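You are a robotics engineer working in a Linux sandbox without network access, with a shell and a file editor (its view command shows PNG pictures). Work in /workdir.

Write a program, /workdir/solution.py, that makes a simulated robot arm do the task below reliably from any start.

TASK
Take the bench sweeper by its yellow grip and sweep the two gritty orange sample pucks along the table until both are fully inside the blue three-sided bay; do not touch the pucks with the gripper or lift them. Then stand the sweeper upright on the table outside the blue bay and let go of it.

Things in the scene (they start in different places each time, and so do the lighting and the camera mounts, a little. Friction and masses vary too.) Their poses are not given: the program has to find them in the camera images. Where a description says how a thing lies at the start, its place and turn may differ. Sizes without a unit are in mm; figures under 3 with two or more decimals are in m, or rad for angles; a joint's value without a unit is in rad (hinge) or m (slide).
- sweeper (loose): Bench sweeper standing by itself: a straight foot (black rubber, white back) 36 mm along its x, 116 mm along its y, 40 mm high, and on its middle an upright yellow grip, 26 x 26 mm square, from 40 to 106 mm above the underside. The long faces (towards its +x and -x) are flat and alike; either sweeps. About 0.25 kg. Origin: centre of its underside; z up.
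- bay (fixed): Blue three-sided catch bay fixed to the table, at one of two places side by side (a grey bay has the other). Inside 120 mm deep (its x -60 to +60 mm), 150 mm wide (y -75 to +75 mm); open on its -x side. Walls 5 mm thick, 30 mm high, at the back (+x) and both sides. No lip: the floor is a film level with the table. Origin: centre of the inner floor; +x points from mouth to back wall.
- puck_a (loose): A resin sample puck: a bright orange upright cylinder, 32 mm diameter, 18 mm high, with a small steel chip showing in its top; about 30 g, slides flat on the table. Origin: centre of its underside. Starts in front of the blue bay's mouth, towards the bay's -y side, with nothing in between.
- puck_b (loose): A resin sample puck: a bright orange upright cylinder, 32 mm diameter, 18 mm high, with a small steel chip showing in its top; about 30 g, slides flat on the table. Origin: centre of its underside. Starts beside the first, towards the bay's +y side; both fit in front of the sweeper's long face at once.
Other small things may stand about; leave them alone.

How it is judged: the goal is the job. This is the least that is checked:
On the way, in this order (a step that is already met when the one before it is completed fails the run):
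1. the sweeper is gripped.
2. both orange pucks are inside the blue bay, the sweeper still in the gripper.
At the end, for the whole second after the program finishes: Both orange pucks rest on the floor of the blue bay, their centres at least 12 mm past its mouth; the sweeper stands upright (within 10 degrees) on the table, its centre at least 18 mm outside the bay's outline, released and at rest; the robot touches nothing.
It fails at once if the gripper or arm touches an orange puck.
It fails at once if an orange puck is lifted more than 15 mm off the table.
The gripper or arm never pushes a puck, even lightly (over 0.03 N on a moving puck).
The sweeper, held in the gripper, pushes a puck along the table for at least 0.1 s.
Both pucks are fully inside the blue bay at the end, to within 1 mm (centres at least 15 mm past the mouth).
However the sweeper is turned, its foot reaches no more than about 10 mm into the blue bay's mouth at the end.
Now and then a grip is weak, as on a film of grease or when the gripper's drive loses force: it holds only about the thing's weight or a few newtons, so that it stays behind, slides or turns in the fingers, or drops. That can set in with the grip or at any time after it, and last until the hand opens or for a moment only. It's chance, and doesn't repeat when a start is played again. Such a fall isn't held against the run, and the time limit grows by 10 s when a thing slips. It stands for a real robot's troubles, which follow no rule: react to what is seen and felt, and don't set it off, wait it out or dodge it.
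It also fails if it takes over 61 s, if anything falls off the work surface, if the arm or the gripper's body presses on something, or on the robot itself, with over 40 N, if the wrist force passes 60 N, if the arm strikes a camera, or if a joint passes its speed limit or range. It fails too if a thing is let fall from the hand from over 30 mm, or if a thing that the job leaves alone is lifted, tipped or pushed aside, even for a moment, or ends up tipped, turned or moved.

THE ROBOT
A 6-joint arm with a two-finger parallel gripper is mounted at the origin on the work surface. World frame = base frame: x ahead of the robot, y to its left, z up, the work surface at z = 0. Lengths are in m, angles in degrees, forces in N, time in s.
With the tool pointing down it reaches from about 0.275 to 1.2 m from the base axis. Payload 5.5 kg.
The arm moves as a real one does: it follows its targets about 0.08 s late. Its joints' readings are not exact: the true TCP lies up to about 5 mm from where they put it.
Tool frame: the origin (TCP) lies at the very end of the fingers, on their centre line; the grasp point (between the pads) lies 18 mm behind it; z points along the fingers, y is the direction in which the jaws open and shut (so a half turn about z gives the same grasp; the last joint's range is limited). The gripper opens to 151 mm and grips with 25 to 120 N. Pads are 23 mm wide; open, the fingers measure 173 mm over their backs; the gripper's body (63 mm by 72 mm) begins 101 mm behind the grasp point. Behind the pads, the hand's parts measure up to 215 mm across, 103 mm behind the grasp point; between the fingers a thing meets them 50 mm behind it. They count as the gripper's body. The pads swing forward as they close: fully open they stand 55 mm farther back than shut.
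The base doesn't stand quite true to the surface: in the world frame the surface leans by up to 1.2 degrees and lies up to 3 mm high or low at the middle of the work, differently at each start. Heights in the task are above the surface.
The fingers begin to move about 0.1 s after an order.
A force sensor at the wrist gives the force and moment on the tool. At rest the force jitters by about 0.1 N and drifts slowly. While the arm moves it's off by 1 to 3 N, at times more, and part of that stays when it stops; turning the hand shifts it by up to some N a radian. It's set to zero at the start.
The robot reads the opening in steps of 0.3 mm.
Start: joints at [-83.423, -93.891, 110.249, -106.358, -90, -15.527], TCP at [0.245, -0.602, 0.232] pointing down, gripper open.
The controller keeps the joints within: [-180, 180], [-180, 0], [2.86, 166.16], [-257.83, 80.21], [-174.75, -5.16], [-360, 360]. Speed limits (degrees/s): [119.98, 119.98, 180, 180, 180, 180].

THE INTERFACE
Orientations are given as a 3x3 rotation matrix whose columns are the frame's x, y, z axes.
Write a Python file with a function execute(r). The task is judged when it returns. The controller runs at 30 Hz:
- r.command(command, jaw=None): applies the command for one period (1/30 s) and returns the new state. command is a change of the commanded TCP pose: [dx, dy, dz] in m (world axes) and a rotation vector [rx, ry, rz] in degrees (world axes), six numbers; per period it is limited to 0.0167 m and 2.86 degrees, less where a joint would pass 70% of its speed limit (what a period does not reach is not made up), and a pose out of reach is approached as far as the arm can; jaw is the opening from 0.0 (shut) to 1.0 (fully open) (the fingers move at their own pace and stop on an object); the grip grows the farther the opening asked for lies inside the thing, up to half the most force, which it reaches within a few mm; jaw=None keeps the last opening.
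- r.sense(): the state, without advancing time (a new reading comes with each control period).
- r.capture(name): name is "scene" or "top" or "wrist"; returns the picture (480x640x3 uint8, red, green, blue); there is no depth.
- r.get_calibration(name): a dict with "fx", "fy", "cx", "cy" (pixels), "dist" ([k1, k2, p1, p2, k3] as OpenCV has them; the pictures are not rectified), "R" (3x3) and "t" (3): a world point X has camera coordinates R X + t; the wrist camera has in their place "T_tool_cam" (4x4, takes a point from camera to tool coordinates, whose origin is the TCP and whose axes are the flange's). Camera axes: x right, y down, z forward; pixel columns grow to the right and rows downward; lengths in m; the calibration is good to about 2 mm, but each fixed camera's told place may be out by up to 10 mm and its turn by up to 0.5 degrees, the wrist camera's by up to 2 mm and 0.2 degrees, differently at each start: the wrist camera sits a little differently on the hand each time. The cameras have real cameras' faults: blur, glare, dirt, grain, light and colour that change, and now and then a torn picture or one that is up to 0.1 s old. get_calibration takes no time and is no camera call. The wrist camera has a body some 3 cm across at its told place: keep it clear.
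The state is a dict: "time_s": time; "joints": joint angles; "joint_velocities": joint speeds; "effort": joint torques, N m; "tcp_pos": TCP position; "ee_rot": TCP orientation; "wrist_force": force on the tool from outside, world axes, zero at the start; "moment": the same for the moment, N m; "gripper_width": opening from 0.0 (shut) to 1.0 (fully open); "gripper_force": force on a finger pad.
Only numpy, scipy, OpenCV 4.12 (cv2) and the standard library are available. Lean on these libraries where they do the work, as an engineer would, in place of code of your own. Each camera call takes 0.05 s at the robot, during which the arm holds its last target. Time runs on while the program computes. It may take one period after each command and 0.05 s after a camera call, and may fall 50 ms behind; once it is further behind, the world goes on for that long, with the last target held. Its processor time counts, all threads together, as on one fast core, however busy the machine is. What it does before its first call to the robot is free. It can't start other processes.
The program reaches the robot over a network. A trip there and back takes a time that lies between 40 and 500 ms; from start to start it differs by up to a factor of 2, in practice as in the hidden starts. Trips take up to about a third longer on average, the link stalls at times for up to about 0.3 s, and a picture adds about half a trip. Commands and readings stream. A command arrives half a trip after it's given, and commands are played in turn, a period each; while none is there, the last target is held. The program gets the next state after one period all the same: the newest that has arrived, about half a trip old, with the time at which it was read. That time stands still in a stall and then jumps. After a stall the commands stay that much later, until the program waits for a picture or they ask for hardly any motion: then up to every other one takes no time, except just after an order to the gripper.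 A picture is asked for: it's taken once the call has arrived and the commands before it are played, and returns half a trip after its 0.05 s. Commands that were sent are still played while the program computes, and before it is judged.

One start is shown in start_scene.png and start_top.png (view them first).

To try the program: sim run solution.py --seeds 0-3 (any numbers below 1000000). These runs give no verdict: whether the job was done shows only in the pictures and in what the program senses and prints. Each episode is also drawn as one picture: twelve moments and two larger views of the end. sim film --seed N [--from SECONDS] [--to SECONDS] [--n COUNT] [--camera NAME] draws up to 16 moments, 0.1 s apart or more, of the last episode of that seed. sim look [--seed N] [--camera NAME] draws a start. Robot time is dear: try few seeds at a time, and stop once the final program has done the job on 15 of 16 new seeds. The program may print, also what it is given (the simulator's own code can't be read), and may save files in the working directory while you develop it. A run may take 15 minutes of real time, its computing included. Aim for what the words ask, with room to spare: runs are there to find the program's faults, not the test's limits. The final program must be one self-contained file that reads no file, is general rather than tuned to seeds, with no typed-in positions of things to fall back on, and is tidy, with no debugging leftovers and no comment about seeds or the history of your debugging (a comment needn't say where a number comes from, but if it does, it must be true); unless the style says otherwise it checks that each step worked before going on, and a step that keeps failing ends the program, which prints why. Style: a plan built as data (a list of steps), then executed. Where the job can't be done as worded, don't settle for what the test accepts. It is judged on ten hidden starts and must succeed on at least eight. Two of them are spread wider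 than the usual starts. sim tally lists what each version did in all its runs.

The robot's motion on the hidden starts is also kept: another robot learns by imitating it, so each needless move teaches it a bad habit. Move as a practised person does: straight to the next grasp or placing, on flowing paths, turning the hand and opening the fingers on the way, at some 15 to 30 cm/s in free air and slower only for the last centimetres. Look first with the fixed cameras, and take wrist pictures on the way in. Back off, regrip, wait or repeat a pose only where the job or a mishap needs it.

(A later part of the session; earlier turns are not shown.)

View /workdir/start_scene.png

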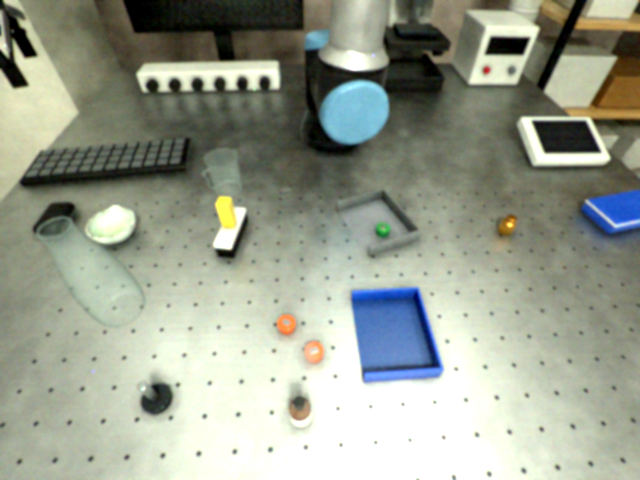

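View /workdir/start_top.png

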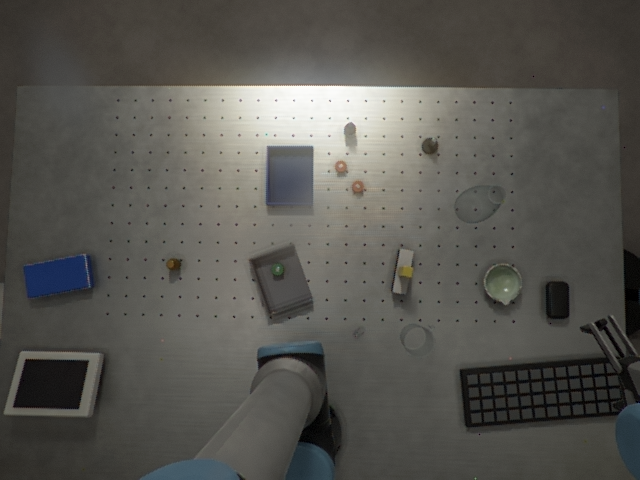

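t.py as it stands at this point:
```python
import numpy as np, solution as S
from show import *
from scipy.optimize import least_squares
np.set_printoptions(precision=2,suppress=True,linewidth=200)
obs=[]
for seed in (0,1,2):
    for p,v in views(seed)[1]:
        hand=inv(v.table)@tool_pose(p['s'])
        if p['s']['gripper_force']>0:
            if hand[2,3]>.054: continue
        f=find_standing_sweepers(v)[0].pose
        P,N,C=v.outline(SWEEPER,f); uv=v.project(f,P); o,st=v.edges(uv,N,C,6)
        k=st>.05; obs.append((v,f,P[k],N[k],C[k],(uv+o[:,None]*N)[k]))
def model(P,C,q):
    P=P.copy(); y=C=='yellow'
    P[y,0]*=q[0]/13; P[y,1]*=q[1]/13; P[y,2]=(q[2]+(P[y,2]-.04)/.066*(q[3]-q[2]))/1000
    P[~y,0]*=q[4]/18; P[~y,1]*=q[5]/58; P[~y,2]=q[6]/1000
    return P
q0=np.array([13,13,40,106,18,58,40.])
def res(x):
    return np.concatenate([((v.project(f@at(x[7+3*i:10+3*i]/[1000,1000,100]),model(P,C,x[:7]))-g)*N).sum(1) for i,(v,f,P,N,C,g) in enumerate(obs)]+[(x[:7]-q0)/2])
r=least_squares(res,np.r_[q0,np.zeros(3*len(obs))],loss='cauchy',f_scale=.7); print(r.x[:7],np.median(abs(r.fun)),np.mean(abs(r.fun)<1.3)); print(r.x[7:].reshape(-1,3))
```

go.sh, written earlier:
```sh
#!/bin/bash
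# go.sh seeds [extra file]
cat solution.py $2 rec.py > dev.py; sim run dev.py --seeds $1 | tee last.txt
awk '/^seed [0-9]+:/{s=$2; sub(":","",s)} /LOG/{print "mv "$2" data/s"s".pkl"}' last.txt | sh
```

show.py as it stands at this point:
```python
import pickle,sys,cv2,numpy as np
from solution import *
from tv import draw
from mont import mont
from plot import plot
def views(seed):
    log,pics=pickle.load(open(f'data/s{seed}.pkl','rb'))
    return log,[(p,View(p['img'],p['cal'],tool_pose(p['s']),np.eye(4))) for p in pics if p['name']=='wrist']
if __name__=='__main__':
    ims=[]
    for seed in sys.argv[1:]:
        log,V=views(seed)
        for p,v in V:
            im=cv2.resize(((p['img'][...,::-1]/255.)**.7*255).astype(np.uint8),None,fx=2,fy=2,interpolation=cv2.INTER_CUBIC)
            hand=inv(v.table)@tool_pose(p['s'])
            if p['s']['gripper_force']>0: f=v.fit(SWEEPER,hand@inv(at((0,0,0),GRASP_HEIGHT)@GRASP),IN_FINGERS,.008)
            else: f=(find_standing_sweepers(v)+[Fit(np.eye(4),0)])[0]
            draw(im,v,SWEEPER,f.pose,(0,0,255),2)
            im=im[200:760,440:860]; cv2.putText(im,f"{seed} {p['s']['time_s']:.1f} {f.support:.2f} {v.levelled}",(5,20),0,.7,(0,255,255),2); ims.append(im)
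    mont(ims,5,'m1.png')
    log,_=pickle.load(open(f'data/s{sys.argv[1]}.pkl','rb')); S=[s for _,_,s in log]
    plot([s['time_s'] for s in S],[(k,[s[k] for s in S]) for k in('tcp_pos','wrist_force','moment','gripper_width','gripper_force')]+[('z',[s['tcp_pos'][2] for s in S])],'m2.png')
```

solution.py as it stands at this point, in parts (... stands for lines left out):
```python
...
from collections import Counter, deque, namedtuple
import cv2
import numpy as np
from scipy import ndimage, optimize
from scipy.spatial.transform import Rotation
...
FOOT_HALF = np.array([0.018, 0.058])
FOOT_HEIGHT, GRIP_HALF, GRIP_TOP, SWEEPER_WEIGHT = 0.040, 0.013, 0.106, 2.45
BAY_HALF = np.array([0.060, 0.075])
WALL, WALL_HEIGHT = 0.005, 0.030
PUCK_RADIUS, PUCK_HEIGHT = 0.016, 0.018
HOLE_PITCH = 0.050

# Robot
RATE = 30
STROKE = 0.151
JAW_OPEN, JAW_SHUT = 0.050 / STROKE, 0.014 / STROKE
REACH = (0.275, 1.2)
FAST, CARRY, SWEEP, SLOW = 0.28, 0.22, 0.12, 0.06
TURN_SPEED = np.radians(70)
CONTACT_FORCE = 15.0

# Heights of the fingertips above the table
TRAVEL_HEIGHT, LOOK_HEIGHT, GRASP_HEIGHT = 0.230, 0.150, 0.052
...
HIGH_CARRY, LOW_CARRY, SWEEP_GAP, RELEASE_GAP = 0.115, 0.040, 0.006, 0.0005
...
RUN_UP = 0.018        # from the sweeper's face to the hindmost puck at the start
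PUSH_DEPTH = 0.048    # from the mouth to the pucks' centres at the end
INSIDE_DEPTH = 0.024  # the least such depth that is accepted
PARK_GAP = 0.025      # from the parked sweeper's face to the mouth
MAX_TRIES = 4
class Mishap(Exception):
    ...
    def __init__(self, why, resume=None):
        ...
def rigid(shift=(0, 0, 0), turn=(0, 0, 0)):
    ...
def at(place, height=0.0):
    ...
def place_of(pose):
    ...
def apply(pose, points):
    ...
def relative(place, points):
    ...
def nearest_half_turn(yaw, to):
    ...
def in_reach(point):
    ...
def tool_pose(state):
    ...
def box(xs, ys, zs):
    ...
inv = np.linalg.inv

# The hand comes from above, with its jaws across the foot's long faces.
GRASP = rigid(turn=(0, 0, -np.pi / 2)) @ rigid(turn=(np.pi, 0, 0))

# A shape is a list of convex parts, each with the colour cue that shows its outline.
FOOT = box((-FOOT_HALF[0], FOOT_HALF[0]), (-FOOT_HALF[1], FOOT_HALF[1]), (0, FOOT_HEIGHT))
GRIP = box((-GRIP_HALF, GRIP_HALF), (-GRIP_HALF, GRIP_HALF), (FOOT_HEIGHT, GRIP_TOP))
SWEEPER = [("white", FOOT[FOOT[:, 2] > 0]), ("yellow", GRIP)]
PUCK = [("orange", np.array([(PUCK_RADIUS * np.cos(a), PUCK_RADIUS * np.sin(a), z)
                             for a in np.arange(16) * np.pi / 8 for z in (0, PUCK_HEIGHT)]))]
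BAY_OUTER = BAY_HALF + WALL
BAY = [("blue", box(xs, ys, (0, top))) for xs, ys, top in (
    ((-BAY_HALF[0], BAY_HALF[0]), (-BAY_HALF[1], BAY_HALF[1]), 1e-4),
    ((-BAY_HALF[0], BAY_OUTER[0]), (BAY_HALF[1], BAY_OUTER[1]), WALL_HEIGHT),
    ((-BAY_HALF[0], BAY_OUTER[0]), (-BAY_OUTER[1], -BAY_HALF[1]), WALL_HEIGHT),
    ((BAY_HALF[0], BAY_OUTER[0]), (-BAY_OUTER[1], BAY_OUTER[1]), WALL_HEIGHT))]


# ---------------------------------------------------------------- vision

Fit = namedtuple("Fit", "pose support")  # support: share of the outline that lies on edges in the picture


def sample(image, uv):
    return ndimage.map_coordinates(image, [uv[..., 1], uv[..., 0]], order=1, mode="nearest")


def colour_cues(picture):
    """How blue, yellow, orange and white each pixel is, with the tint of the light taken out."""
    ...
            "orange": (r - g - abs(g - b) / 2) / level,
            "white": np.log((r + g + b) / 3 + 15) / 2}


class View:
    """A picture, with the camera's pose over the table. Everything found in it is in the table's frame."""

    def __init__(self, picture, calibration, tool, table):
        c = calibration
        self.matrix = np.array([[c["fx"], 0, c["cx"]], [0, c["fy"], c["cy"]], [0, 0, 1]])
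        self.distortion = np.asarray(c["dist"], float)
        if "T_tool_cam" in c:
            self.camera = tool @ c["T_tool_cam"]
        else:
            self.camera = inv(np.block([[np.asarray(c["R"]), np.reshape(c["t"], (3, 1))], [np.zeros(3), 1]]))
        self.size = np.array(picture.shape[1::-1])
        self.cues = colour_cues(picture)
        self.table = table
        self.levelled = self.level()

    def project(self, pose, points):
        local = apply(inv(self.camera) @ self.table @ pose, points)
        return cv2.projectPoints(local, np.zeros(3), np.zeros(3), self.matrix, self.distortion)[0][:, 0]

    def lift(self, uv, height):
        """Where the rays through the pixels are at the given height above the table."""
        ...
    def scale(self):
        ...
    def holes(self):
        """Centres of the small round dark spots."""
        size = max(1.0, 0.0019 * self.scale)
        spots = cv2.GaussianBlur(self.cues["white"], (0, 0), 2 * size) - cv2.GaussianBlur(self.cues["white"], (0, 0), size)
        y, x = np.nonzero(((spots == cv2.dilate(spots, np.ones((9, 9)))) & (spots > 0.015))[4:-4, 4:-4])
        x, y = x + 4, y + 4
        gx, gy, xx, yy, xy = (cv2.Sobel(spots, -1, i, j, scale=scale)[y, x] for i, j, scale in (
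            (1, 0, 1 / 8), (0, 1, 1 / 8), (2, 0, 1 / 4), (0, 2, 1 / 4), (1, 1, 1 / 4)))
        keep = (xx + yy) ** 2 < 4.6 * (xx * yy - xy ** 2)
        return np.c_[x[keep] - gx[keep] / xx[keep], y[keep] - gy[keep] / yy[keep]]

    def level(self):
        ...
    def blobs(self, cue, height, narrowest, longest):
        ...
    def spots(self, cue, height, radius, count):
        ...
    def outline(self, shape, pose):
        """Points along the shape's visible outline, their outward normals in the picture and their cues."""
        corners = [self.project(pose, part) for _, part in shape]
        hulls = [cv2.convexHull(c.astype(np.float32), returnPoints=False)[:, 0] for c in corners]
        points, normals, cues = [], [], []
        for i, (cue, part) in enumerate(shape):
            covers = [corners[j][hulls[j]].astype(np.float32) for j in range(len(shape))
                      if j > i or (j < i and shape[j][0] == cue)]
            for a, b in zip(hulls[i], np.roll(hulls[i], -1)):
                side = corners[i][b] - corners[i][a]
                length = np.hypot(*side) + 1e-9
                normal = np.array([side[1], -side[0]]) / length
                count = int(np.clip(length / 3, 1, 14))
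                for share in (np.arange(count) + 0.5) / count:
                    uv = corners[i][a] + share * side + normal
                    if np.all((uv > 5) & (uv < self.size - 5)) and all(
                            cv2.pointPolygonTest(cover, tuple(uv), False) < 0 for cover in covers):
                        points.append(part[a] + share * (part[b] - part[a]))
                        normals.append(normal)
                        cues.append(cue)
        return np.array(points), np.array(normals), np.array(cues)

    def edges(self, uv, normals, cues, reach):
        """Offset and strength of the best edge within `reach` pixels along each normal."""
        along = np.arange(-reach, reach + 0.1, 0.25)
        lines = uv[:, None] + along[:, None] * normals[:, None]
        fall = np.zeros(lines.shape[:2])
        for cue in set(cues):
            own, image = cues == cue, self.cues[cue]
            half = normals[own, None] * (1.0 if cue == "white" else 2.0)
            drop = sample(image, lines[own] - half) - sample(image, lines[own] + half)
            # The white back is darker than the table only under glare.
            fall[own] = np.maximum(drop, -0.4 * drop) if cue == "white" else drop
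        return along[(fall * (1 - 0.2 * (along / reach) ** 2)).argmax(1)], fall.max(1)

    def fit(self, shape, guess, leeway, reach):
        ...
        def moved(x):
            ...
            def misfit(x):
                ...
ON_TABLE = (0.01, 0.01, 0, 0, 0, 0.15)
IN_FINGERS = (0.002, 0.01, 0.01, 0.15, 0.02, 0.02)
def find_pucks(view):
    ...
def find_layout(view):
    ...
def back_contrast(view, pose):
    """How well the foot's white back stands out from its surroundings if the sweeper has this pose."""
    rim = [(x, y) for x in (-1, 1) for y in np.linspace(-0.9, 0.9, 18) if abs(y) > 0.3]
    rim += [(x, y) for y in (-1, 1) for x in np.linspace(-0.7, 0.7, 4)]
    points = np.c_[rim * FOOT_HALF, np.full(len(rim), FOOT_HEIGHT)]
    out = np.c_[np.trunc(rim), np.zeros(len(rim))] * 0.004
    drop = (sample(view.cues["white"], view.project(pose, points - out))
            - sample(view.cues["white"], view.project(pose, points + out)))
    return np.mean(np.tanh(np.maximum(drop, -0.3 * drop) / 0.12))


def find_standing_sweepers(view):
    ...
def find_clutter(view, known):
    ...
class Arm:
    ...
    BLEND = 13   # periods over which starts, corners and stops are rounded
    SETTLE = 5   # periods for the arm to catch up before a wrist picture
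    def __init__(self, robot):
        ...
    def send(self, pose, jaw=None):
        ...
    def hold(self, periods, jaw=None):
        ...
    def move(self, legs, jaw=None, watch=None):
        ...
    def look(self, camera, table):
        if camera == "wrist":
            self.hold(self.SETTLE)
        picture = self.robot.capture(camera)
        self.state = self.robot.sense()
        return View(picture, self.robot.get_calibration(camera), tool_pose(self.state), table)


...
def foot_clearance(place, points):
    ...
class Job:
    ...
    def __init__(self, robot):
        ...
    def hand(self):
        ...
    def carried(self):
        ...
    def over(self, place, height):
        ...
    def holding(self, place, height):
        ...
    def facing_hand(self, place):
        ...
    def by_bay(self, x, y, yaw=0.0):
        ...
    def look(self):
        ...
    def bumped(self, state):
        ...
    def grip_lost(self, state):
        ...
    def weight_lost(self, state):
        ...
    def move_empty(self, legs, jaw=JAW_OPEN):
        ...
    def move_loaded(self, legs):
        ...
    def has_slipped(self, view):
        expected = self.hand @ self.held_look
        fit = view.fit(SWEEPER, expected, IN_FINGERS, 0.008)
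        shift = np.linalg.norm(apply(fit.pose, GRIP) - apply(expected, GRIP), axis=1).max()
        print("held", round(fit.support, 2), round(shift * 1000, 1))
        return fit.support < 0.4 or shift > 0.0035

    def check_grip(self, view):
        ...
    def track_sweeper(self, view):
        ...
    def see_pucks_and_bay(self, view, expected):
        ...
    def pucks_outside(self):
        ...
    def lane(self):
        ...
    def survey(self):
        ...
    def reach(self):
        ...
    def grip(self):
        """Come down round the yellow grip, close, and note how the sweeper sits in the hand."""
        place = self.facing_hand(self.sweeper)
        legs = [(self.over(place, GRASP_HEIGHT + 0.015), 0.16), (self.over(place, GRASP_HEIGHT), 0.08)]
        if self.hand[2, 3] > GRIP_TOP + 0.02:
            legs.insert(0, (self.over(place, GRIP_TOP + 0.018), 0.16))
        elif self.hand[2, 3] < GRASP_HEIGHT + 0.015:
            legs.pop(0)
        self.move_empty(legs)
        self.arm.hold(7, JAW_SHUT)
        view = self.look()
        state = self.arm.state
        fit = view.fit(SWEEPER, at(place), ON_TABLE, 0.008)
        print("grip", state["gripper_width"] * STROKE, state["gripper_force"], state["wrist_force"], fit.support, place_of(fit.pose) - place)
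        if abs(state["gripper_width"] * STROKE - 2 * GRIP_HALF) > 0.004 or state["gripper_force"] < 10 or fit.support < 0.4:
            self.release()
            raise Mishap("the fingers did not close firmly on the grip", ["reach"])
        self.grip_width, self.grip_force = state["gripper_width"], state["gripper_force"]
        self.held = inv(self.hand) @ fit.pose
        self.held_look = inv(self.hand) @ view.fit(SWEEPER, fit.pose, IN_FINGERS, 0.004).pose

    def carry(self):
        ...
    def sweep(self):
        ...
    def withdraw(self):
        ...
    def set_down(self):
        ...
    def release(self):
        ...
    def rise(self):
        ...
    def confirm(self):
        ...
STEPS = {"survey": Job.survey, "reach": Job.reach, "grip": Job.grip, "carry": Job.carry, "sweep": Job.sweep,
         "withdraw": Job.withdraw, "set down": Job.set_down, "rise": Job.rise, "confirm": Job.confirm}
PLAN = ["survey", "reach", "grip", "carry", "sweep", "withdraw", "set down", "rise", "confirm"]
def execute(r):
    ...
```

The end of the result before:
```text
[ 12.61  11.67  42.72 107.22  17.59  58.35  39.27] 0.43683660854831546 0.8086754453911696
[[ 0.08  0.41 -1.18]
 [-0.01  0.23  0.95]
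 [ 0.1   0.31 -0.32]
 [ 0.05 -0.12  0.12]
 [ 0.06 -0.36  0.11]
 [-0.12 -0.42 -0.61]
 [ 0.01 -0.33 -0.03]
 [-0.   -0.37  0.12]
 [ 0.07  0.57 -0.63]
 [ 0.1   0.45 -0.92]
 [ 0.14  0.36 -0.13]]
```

```bash
cd /workdir; python3 - <<'E'
s=open('solution.py').read()
s=s.replace('''GRIP = box((-GRIP_HALF, GRIP_HALF), (-GRIP_HALF, GRIP_HALF), (FOOT_HEIGHT, GRIP_TOP))
SWEEPER = [("white", FOOT[FOOT[:, 2] > 0]), ("yellow", GRIP)]''','''# The sweeper's white back and yellow grip as they look: a little smaller than their nominal sizes.
BACK = box((-0.0176, 0.0176), (-0.058, 0.058), (0.0395,))
GRIP = box((-0.0125, 0.0125), (-0.012, 0.012), (0.0425, GRIP_TOP))
SWEEPER = [("white", BACK), ("yellow", GRIP)]''')
s=s.replace('''        shift = np.linalg.norm(apply(fit.pose, GRIP) - apply(expected, GRIP), axis=1).max()
        print("held", round(fit.support, 2), round(shift * 1000, 1))
        return fit.support < 0.4 or shift > 0.0035''','''        points = view.outline(SWEEPER, expected)[0]
        pixels = np.percentile(np.linalg.norm(view.project(fit.pose, points) - view.project(expected, points), axis=1), 90)
        print("held", round(fit.support, 2), round(pixels, 1), (inv(self.hand @ self.held) @ fit.pose)[:3, 3] * 1000)
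        return fit.support < 0.4 or pixels > 3.0''')
s=s.replace('''        self.arm.hold(7, JAW_SHUT)
''','''        self.arm.hold(3, JAW_NEAR)
        for jaw in np.r_[np.linspace(JAW_NEAR, JAW_TOUCH, 6), JAW_SHUT]:
            self.arm.hold(1, jaw)
        self.arm.hold(2)
''')
s=s.replace("JAW_OPEN, JAW_SHUT = 0.050 / STROKE, 0.014 / STROKE","JAW_OPEN, JAW_NEAR, JAW_TOUCH, JAW_SHUT = np.array([0.050, 0.032, 0.022, 0.014]) / STROKE")
open('solution.py','w').write(s)
E
./go.sh 3-8 | grep -v -e drawn -e LOG -e printed
```

```text
seed 3: ran (15.32 s, 0.47 s of it while the program computed)
  peaks (forces smoothed over 0.04 s; joint_speed as a share of its limit): {'wrist_N': 9.25, 'joint_speed': 0.48}
    0.00 survey
    0.24 reach
    reach True [0.73] [-0.0047  0.0048  3.1435]
    2.92 grip
    grip 0.024378289124668436 61.19857907295227 [-0.826   0.6536  4.9046] 0.635730666556844 [ 0.0007 -0.0001 -0.0041]
    5.10 carry
    held 0.75 1.4 [-0.5379 -1.2614  1.2448]
    bay 0.7 2 [-0.0005 -0.0006  0.    ] [-0.0038  0.0013  0.0177]
    7.49 sweep
    10.18 withdraw
    held 0.71 1.4 [-0.4105 -1.3151  1.3714]
    bay 0.59 2 [0. 0. 0.] [ 0.0039 -0.002   0.0007]
    pucks [[-0.0088  0.0305]
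     [-0.0086 -0.0246]] gap 0.0056814279186631345
    11.51 set down
    12.47 rise
    13.33 confirm
    final 0.8215096285323734 [-0.1009  0.0036]
    Done: both pucks are in the bay and the sweeper stands outside it.
seed 4: ran (20.32 s, 0.73 s of it while the program computed)
  peaks (forces smoothed over 0.04 s; joint_speed as a share of its limit): {'wrist_N': 14.21, 'joint_speed': 0.39}
    0.00 survey
    0.25 reach
    reach True [0.92] [ 0.005  -0.0019  3.1644]
    2.73 grip
    grip 0.024378289124668436 60.815595388412476 [0.2426 1.0965 4.6477] 0.8164149734708998 [ 0.0001 -0.0004 -0.0049]
    4.97 carry
    held 0.7 3.6 [ 0.2306 -1.2386  1.4175]
    track [0.63, 0.67, 0.55, 0.59, 0.52, 0.33] [0.5306 0.0067 0.0387] [ 0.0522 -0.0067  0.9986]
    carry: the sweeper moved in the fingers
    7.93 set down
    9.53 reach
    reach True [0.82] [ 0.0025 -0.0002  3.1314]
    10.07 grip
    grip 0.024378289124668436 58.854249715805054 [-5.2195  4.5032 11.2565] 0.7429815848668416 [-0.0002 -0.      0.0046]
    11.47 carry
    held 0.67 1.9 [ 0.124  -1.1623  1.3652]
    bay 0.84 2 [-0.0038 -0.0018  0.    ] [-0.0024  0.0016  0.0282]
    12.81 sweep
    15.18 withdraw
    held 0.75 1.9 [ 0.1523 -1.2747  0.487 ]
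    bay 0.59 2 [0. 0. 0.] [ 0.0024 -0.0018 -0.0025]
    pucks [[-0.0099 -0.0196]
     [-0.0099  0.033 ]] gap 0.005438677043528198
    16.45 set down
    17.43 rise
    18.32 confirm
    final 0.9434553332950758 [-0.102   0.0053]
    Done: both pucks are in the bay and the sweeper stands outside it.
seed 5: ran (19.97 s, 0.83 s of it while the program computed)
  peaks (forces smoothed over 0.04 s; joint_speed as a share of its limit): {'wrist_N': 29.98, 'joint_speed': 0.39}
    0.00 survey
    0.12 reach
    reach True [0.97, 0.09] [-0.0013 -0.0008  0.0108]
    2.91 grip
    grip 0.024378289124668436 60.86080312728882 [-0.7578  0.3456  5.403 ] 0.8800502315163612 [ 0.0009 -0.      0.0115]
    4.97 carry
    held 0.84 1.0 [-0.0094 -0.3898  0.7323]
    bay 0.72 2 [-0.0014 -0.      0.    ] [-0.0021  0.0008  0.0067]
    7.05 sweep
    held 0.86 7.4 [ 0.1569 -0.5187 -6.1534]
    track [0.86, 0.86, 0.87, 0.49] [ 0.6211 -0.133   0.0195] [-0.0037  0.0008  1.    ]
    sweep: the sweeper moved in the fingers
    7.92 set down
    9.13 reach
    reach True [0.54] [-0.0002  0.0001 -1.5338]
    9.68 grip
    grip 0.024378289124668436 60.50483699363866 [-1.5699 -0.3757  6.2397] 0.6186457298000974 [ 0.0001 -0.0018  0.0009]
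    12.16 sweep
    14.48 withdraw
    held 0.58 2.5 [-0.6353 -1.868  -1.4452]
    bay 0.63 0 [0. 0. 0.] [-0.0007 -0.002   0.0023]
    withdraw: the wrist camera does not show both pucks
    15.72 withdraw
    held 0.58 2.4 [-0.5665 -1.8398 -1.7048]
    bay 0.65 0 [0. 0. 0.] [ 0.     -0.0002  0.0025]
    withdraw: the wrist camera does not show both pucks
    16.67 withdraw
    held 0.62 1.9 [-0.5718 -1.5847 -2.2289]
    bay 0.62 0 [0. 0. 0.] [-0.     -0.      0.0003]
    withdraw: the wrist camera does not show both pucks
    17.58 withdraw
    held 0.59 2.6 [-0.9784 -1.8836 -1.7156]
    bay 0.69 0 [0. 0. 0.] [0.0001 0.     0.0005]
    withdraw: the wrist camera does not show both pucks
    Stopped: the step 'withdraw' keeps failing.
seed 6: ran (14.45 s, 0.43 s of it while the program computed)
  peaks (forces smoothed over 0.04 s; joint_speed as a share of its limit): {'wrist_N': 5.58, 'joint_speed': 0.45}
    0.00 survey
    0.16 reach
    reach True [0.94] [-0.0029  0.0026  3.143 ]
    3.04 grip
    grip 0.024378289124668436 60.30438780784607 [-0.3137 -0.4551  4.9825] 0.7526612715450702 [-0.0004 -0.0002 -0.0017]
    4.97 carry
    held 0.7 1.4 [ 0.0637 -0.3371  1.9842]
    bay 0.92 2 [ 0.0016 -0.0006  0.    ] [-0.0004  0.0007  0.0104]
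    6.90 sweep
    9.57 withdraw
    held 0.7 1.7 [ 0.4036 -0.426   1.5386]
    bay 0.65 2 [0. 0. 0.] [ 0.0028 -0.0021 -0.002 ]
    pucks [[-0.009  -0.0276]
     [-0.0096  0.033 ]] gap 0.005813296520204757
    10.83 set down
    11.73 rise
    12.59 confirm
    final 0.931679757360531 [-0.1018  0.002 ]
    Done: both pucks are in the bay and the sweeper stands outside it.
seed 7: ran (17.9 s, 0.57 s of it while the program computed)
  peaks (forces smoothed over 0.04 s; joint_speed as a share of its limit): {'wrist_N': 8.55, 'joint_speed': 0.24}
    0.00 survey
    0.20 reach
    reach True [0.97] [-0.005   0.002   0.0075]
    2.95 grip
    grip 0.024378289124668436 60.04856586456299 [-1.5468 -0.028   5.2352] 0.6819476736916437 [ 0.001   0.0007 -0.0021]
    4.92 carry
    held 0.75 1.3 [ 0.1358 -0.6812  0.7976]
    bay 1.0 2 [ 0.0004 -0.0015  0.    ] [-0.0002  0.0009 -0.0026]
    7.15 sweep
    9.59 withdraw
    held 0.62 5.6 [-0.3345 -2.0139 -3.5141]
    track [0.56, 0.62, 0.39] [0.6371 0.0623 0.002 ] [-0.0509  0.0148  0.9986]
    withdraw: the sweeper moved in the fingers
    10.83 set down
    11.27 reach
    reach True [0.94, 0.14] [-0.0042 -0.001   0.0028]
    11.88 grip
    grip 0.024378289124668436 59.856407046318054 [-3.0911 -0.5671  6.2681] 0.64516112719559 [ 0.0002  0.0006 -0.011 ]
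    13.26 withdraw
    held 0.66 0.9 [ 0.0523 -0.7393  1.7634]
    bay 0.81 2 [0. 0. 0.] [ 0.0009 -0.0013  0.0043]
    pucks [[-0.0099  0.0264]
     [-0.01   -0.0273]] gap 0.005949825784085816
    14.27 set down
    15.18 rise
    16.05 confirm
    final 0.9496154826620351 [-0.1025  0.0036]
    Done: both pucks are in the bay and the sweeper stands outside it.
seed 8: ran (18.43 s, 0.54 s of it while the program computed)
  peaks (forces smoothed over 0.04 s; joint_speed as a share of its limit): {'wrist_N': 14.77, 'joint_speed': 0.48}
    0.00 survey
    0.19 reach
    reach True [0.97] [-0.0041  0.0052  3.1524]
    2.67 grip
    grip 0.024378289124668436 59.55353915691376 [-4.2646  5.6424 11.8364] 0.7001175777745192 [ 0.0008 -0.0006 -0.014 ]
    4.62 carry
    held 0.63 8.2 [-0.3868 -2.2508 -3.6509]
    track [0.63, 0.63, 0.66, 0.59, 0.4, 0.28] [ 0.5014 -0.118   0.0367] [ 0.0434 -0.0028  0.9991]
    carry: the sweeper moved in the fingers
    6.67 set down
    8.12 reach
    reach True [0.75] [ 0.0012 -0.0001  3.14  ]
    8.57 grip
    grip 0.024378289124668436 59.08300995826721 [-5.1147  6.0214 11.7135] 0.7203620905608491 [ 0.0002 -0.001  -0.0136]
    9.85 carry
    held 0.62 1.8 [-0.6045 -2.4017 -2.9106]
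    bay 0.93 2 [-0.0001 -0.0022  0.    ] [-0.0012  0.0007  0.0041]
    11.02 sweep
    13.65 withdraw
    held 0.65 2.0 [-0.4182 -2.3417 -2.8967]
    bay 0.72 2 [0. 0. 0.] [ 0.002  -0.0015  0.0004]
    pucks [[-0.0079 -0.0265]
     [-0.0093  0.0322]] gap 0.006415092129681069
    14.88 set down
    15.78 rise
    16.65 confirm
    final 0.8311013867066283 [-0.1009  0.0023]
    Done: both pucks are in the bay and the sweeper stands outside it.
6 run
```

```bash
cd /workdir; sed -i 's/im=im\[200:760,440:860\]/im=im[200:760,490:840]/; s/mont(ims,5/mont(ims,6/; s/for p,v in V:/for p,v in V[1:7]:/' show.py; python3 show.py 5 4 7 8
```

View /workdir/m1.png

View /workdir/m2.png

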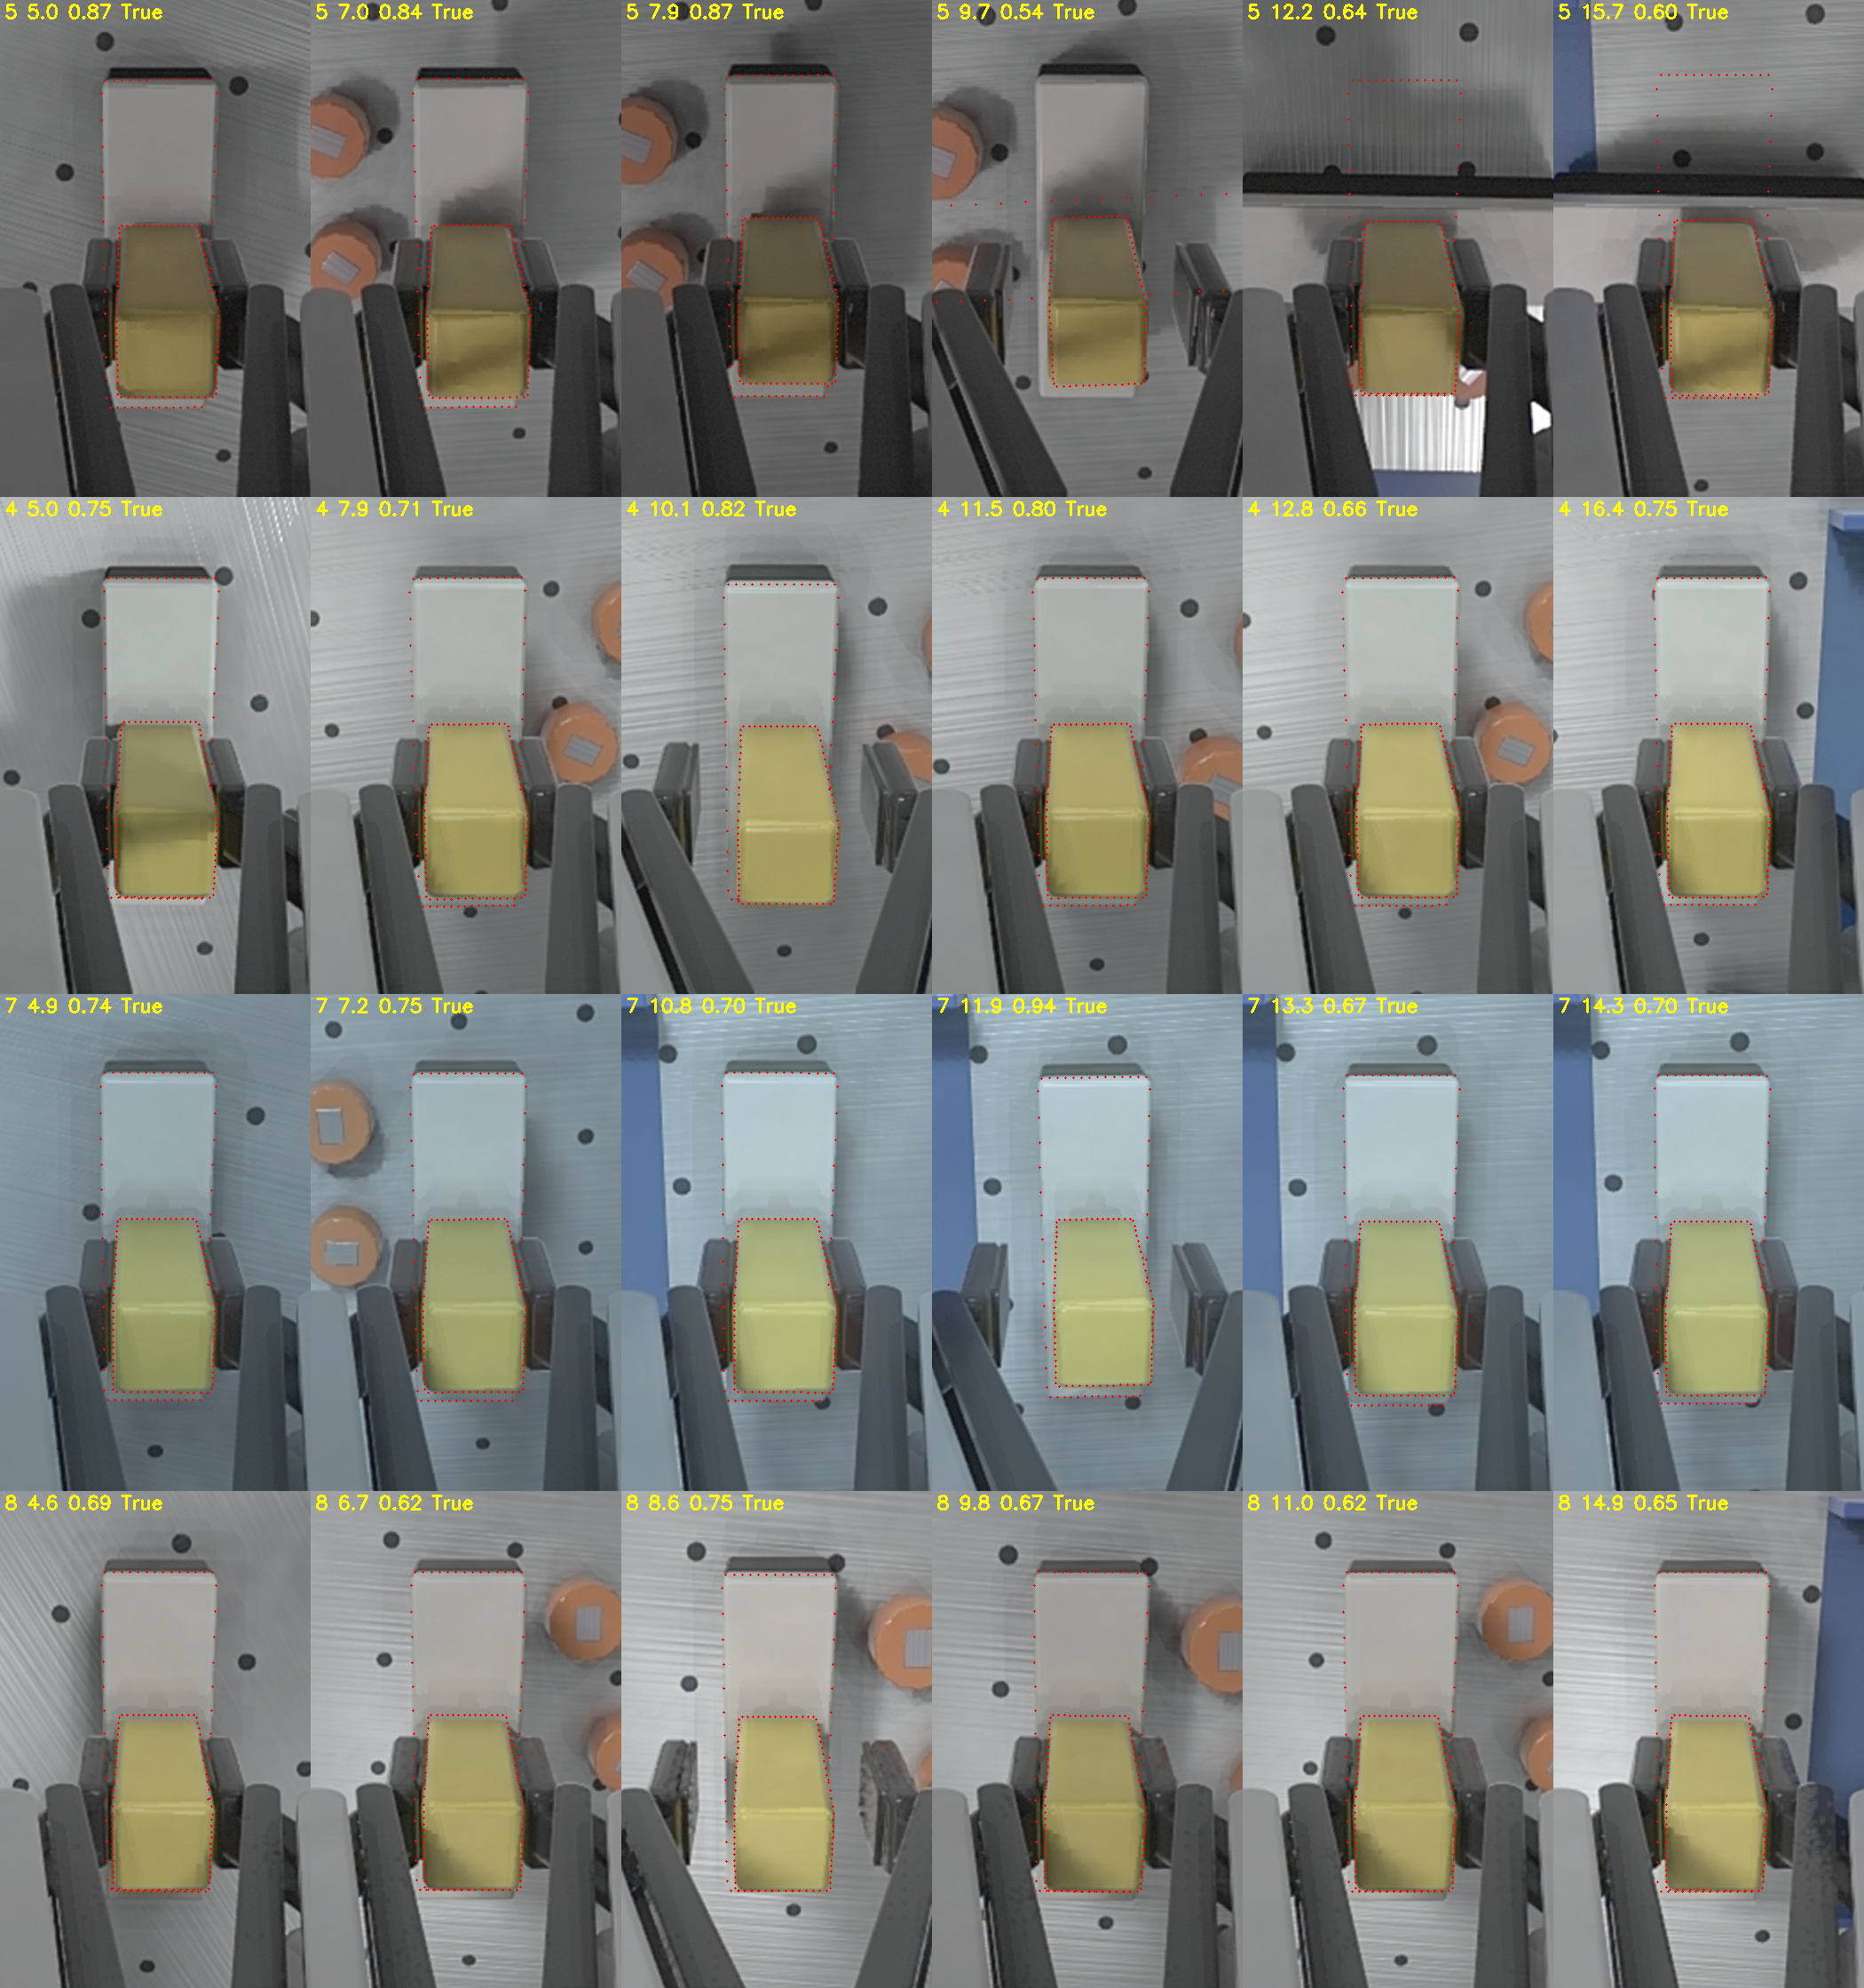

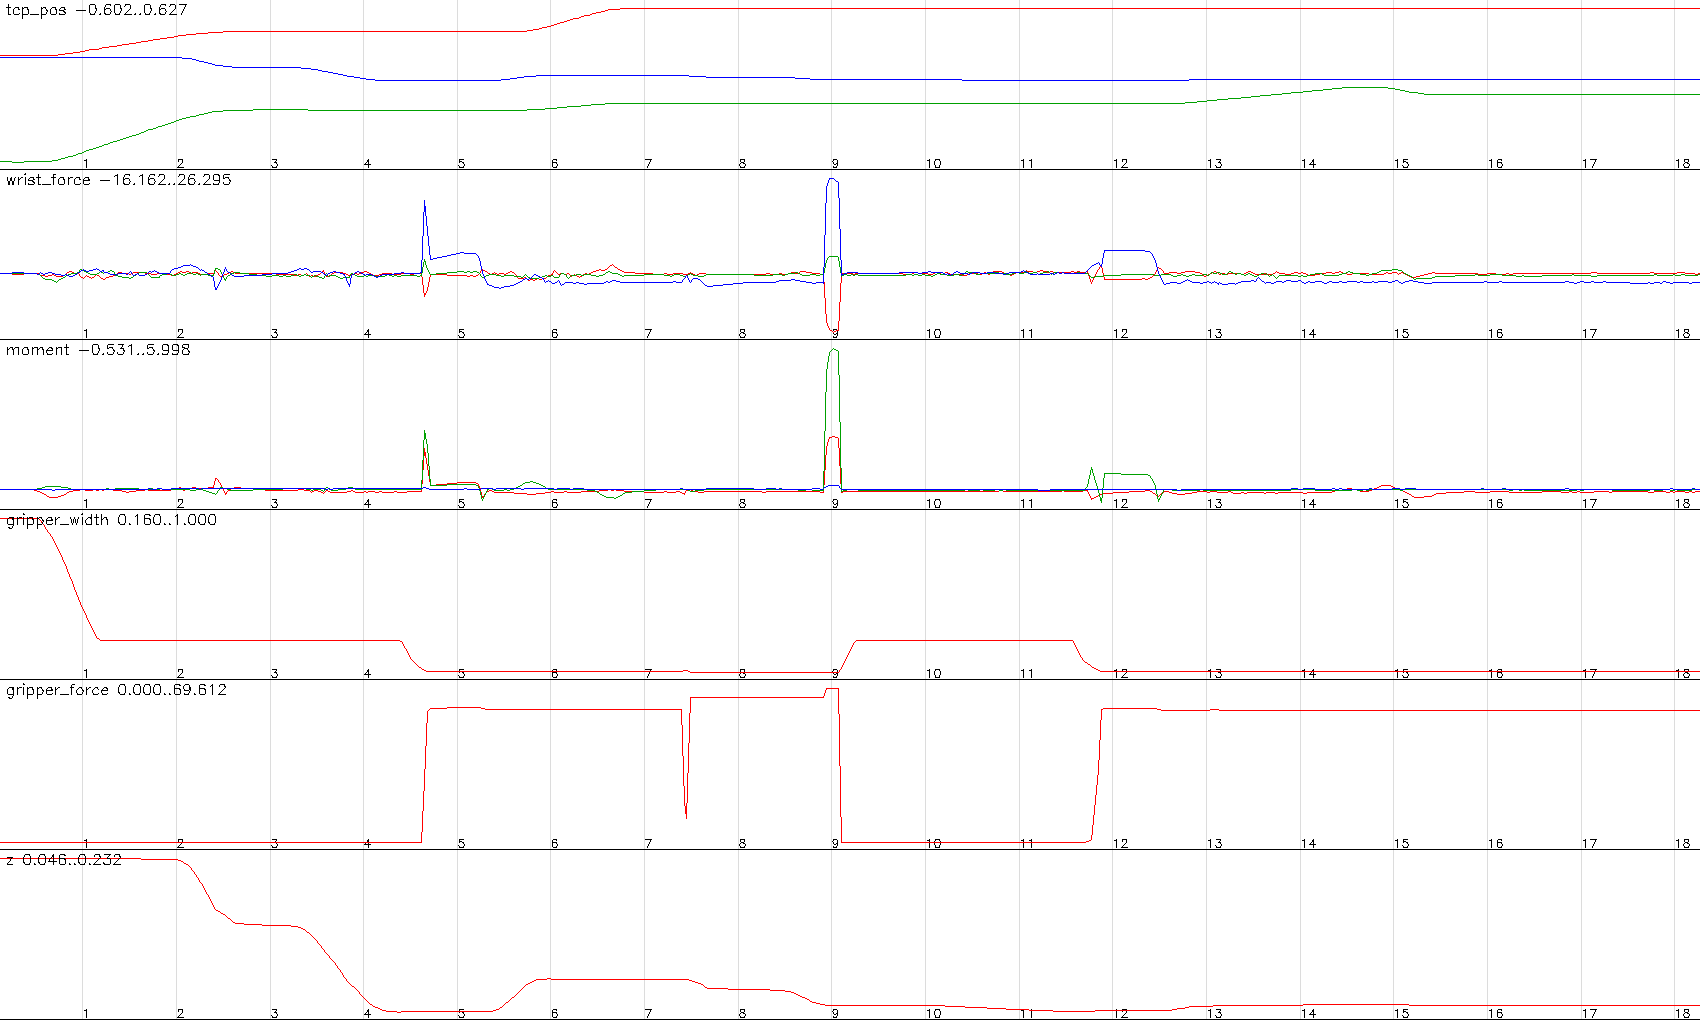

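```bash
cd /workdir; cat > x1.py <<'E'

def execute(r):
    job=Job(r); job.survey(); job.reach()
    place=job.facing_hand(job.sweeper); a=job.arm
    job.move_empty([(job.over(place,.125),.16),(job.over(place,.06),.1)])
    a.hold(10,.030/STROKE)
    for w in np.arange(.027,.020,-.0004):
        a.hold(12,w/STROKE); s=a.state; print(round(w*1000,1),round(s['gripper_width']*151,2),round(s['gripper_force'],1),s['wrist_force'])
        if s['gripper_force']>17: break
    for i in range(14):
        a.move([(rigid((0,0,-.0004))@a.target,.01)]); a.hold(4); s=a.state; print('down',(i+1)*.4,round(s['gripper_force'],1),s['wrist_force'],s['tcp_pos'][2])
        if np.linalg.norm(s['wrist_force'])>48: break
    a.hold(10,JAW_OPEN)
E
./go.sh 9 x1.py
```

```text
seed 9: ran (12.95 s, 0.12 s of it while the program computed)
  peaks (forces smoothed over 0.04 s; joint_speed as a share of its limit): {'wrist_N': 51.23, 'joint_speed': 0.27}
  printed:
    reach True [0.78] [-0.0152 -0.0061  0.0112]
    27.0 26.97 0.5 [0.6593 0.9482 0.4568]
    26.6 26.71 0.6 [0.6067 1.1782 1.1406]
    26.2 26.19 1.2 [0.8385 1.2627 1.2667]
    25.8 25.93 4.5 [0.8463 0.8968 0.7785]
    25.4 25.68 11.4 [0.4536 1.6258 2.0978]
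    25.0 25.68 18.6 [-0.1519  1.7439  3.3325]
    down 0.4 20.3 [-4.385   6.6477 14.9822] 0.059675968901581306
    down 0.8 21.8 [-9.2079 11.3865 26.225 ] 0.059585371979125654
    down 1.2000000000000002 23.3 [-13.6301  15.5253  37.1244] 0.05949208457442898
    down 1.6 23.8 [-14.3308  16.6491  40.8963] 0.05928673952390377
    down 2.0 23.9 [-14.8604  16.1667  42.3874] 0.05901165435264472
    down 2.4000000000000004 23.9 [-14.4417  14.9325  42.6034] 0.0587109005982014
    down 2.8000000000000003 24.4 [-15.7889  15.5095  46.0516] 0.05847703601485145
    LOG data/r_9e44af.pkl
seed 9 drawn, picture: /workdir/pics/film_13_9.png
1 run
```

```bash
cd /workdir; python3 - <<'E'
s=open('solution.py').read()
def rep(a,b):
    global s
    assert s.count(a)==1,(s.count(a),a); s=s.replace(a,b)
rep('''def sample(image''','''def hand_parts(opening):
    """Rough convex parts of the hand in the tool frame: each side's pad and links, and the body."""
    parts = [box((-0.036, 0.036), (-0.045, 0.045), (-0.119, -0.2))]
    for side in (-1, 1):
        pad = box((-0.012, 0.012), side * (opening / 2 + np.array([0.0005, 0.012])), (0, -0.04))
        links = box((-0.02, 0.02), side * (opening / 2 + np.array([0.005, 0.034])), (-0.04,))
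        parts += [pad, np.r_[links, box((-0.03, 0.03), (side * 0.008, side * 0.045), (-0.125,))]]
    return parts


def sample(image''')
rep("calibration, tool, table):","calibration, state, table):")
rep('''        if "T_tool_cam" in c:
            self.camera = tool @ c["T_tool_cam"]
''','''        self.table = table
        self.unseen = np.ones(picture.shape[:2], np.uint8)  # the border, and what the hand hides
        self.unseen[4:-4, 4:-4] = 0
        if "T_tool_cam" in c:
            self.camera = tool_pose(state) @ c["T_tool_cam"]
            for part in hand_parts(state["gripper_width"] * STROKE):
                corners = self.project(inv(table) @ tool_pose(state), part)
                cv2.fillConvexPoly(self.unseen, cv2.convexHull(corners.round().astype(np.int32)), 1)
''')
rep('''        self.size = np.array(picture.shape[1::-1])
        self.cues = colour_cues(picture)
        self.table = table
''','''        self.cues = colour_cues(picture)
''')
rep('''        y, x = np.nonzero(((spots == cv2.dilate(spots, np.ones((9, 9)))) & (spots > 0.015))[4:-4, 4:-4])
        x, y = x + 4, y + 4
''','''        faintest = max(0.015, 6 * np.median(abs(spots[::4, ::4])))
        y, x = np.nonzero((spots == cv2.dilate(spots, np.ones((9, 9)))) & (spots > faintest) & (self.unseen == 0))
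''')
a=s.index("        points, normals, cues = [], [], []"); b=s.index("    def edges(")
s=s[:a]+'''        points, normals, cues = [], [], []
        for i, (cue, part) in enumerate(shape):
            # Parts of one colour merge; a later part of another colour hides this one and blurs it nearby.
            covers = [(corners[j][hulls[j]].astype(np.float32), 0 if other == cue else 0.006 * self.scale)
                      for j, (other, _) in enumerate(shape) if j > i or (j < i and other == cue)]
            for a, b in zip(hulls[i], np.roll(hulls[i], -1)):
                side = corners[i][b] - corners[i][a]
                length = np.hypot(*side) + 1e-9
                normal = np.array([side[1], -side[0]]) / length
                count = int(np.clip(length / 3, 1, 20))
                shares = (np.arange(count)[:, None] + 0.5) / count
                uv = corners[i][a] + shares * side + normal
                for share, pixel in zip(shares, uv):
                    if all(cv2.pointPolygonTest(cover, tuple(pixel), True) < -margin for cover, margin in covers):
                        points.append(part[a] + share * (part[b] - part[a]))
                        normals.append(normal)
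                        cues.append(cue)
        points, normals, cues = np.array(points), np.array(normals), np.array(cues)
        seen = sample(self.unseen, self.project(pose, points)) == 0
        return points[seen], normals[seen], cues[seen]

'''+s[b:]
rep('''                uv = corners[i][a] + shares * side + normal
                for share, pixel in zip(shares, uv):''','''                for share, pixel in zip(shares, corners[i][a] + shares * side + normal):''')
rep('''    drop = (sample(view.cues["white"], view.project(pose, points - out))
            - sample(view.cues["white"], view.project(pose, points + out)))
    return np.mean(np.tanh(np.maximum(drop, -0.3 * drop) / 0.12))''','''    inner, outer = view.project(pose, points - out), view.project(pose, points + out)
    drop = (sample(view.cues["white"], inner) - sample(view.cues["white"], outer)) * (sample(view.unseen, outer) == 0)
    return np.mean(np.tanh(np.maximum(drop, -0.3 * drop) / 0.12))''')
rep("View(picture, self.robot.get_calibration(camera), tool_pose(self.state), table)","View(picture, self.robot.get_calibration(camera), self.state, table)")
open('solution.py','w').write(s)
E
sed -i "s/View(p\['img'\],p\['cal'\],tool_pose(p\['s'\])/View(p['img'],p['cal'],p['s']/" show.py
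cat > t.py <<'E'
from show import *
ims=[]
for p,v in [views(5)[1][i] for i in (0,2,4)]+[views(8)[1][i] for i in (0,2,6)]:
    im=p['img'][...,::-1].copy(); cv2.drawContours(im,cv2.findContours(v.unseen,cv2.RETR_LIST,1)[0],-1,(0,255,255)); 
    draw(im,v,SWEEPER,find_standing_sweepers(v)[0].pose,(0,0,255)); ims.append(im)
mont(ims,3,'m1.png')
E
python3 t.py
```

View /workdir/m1.png

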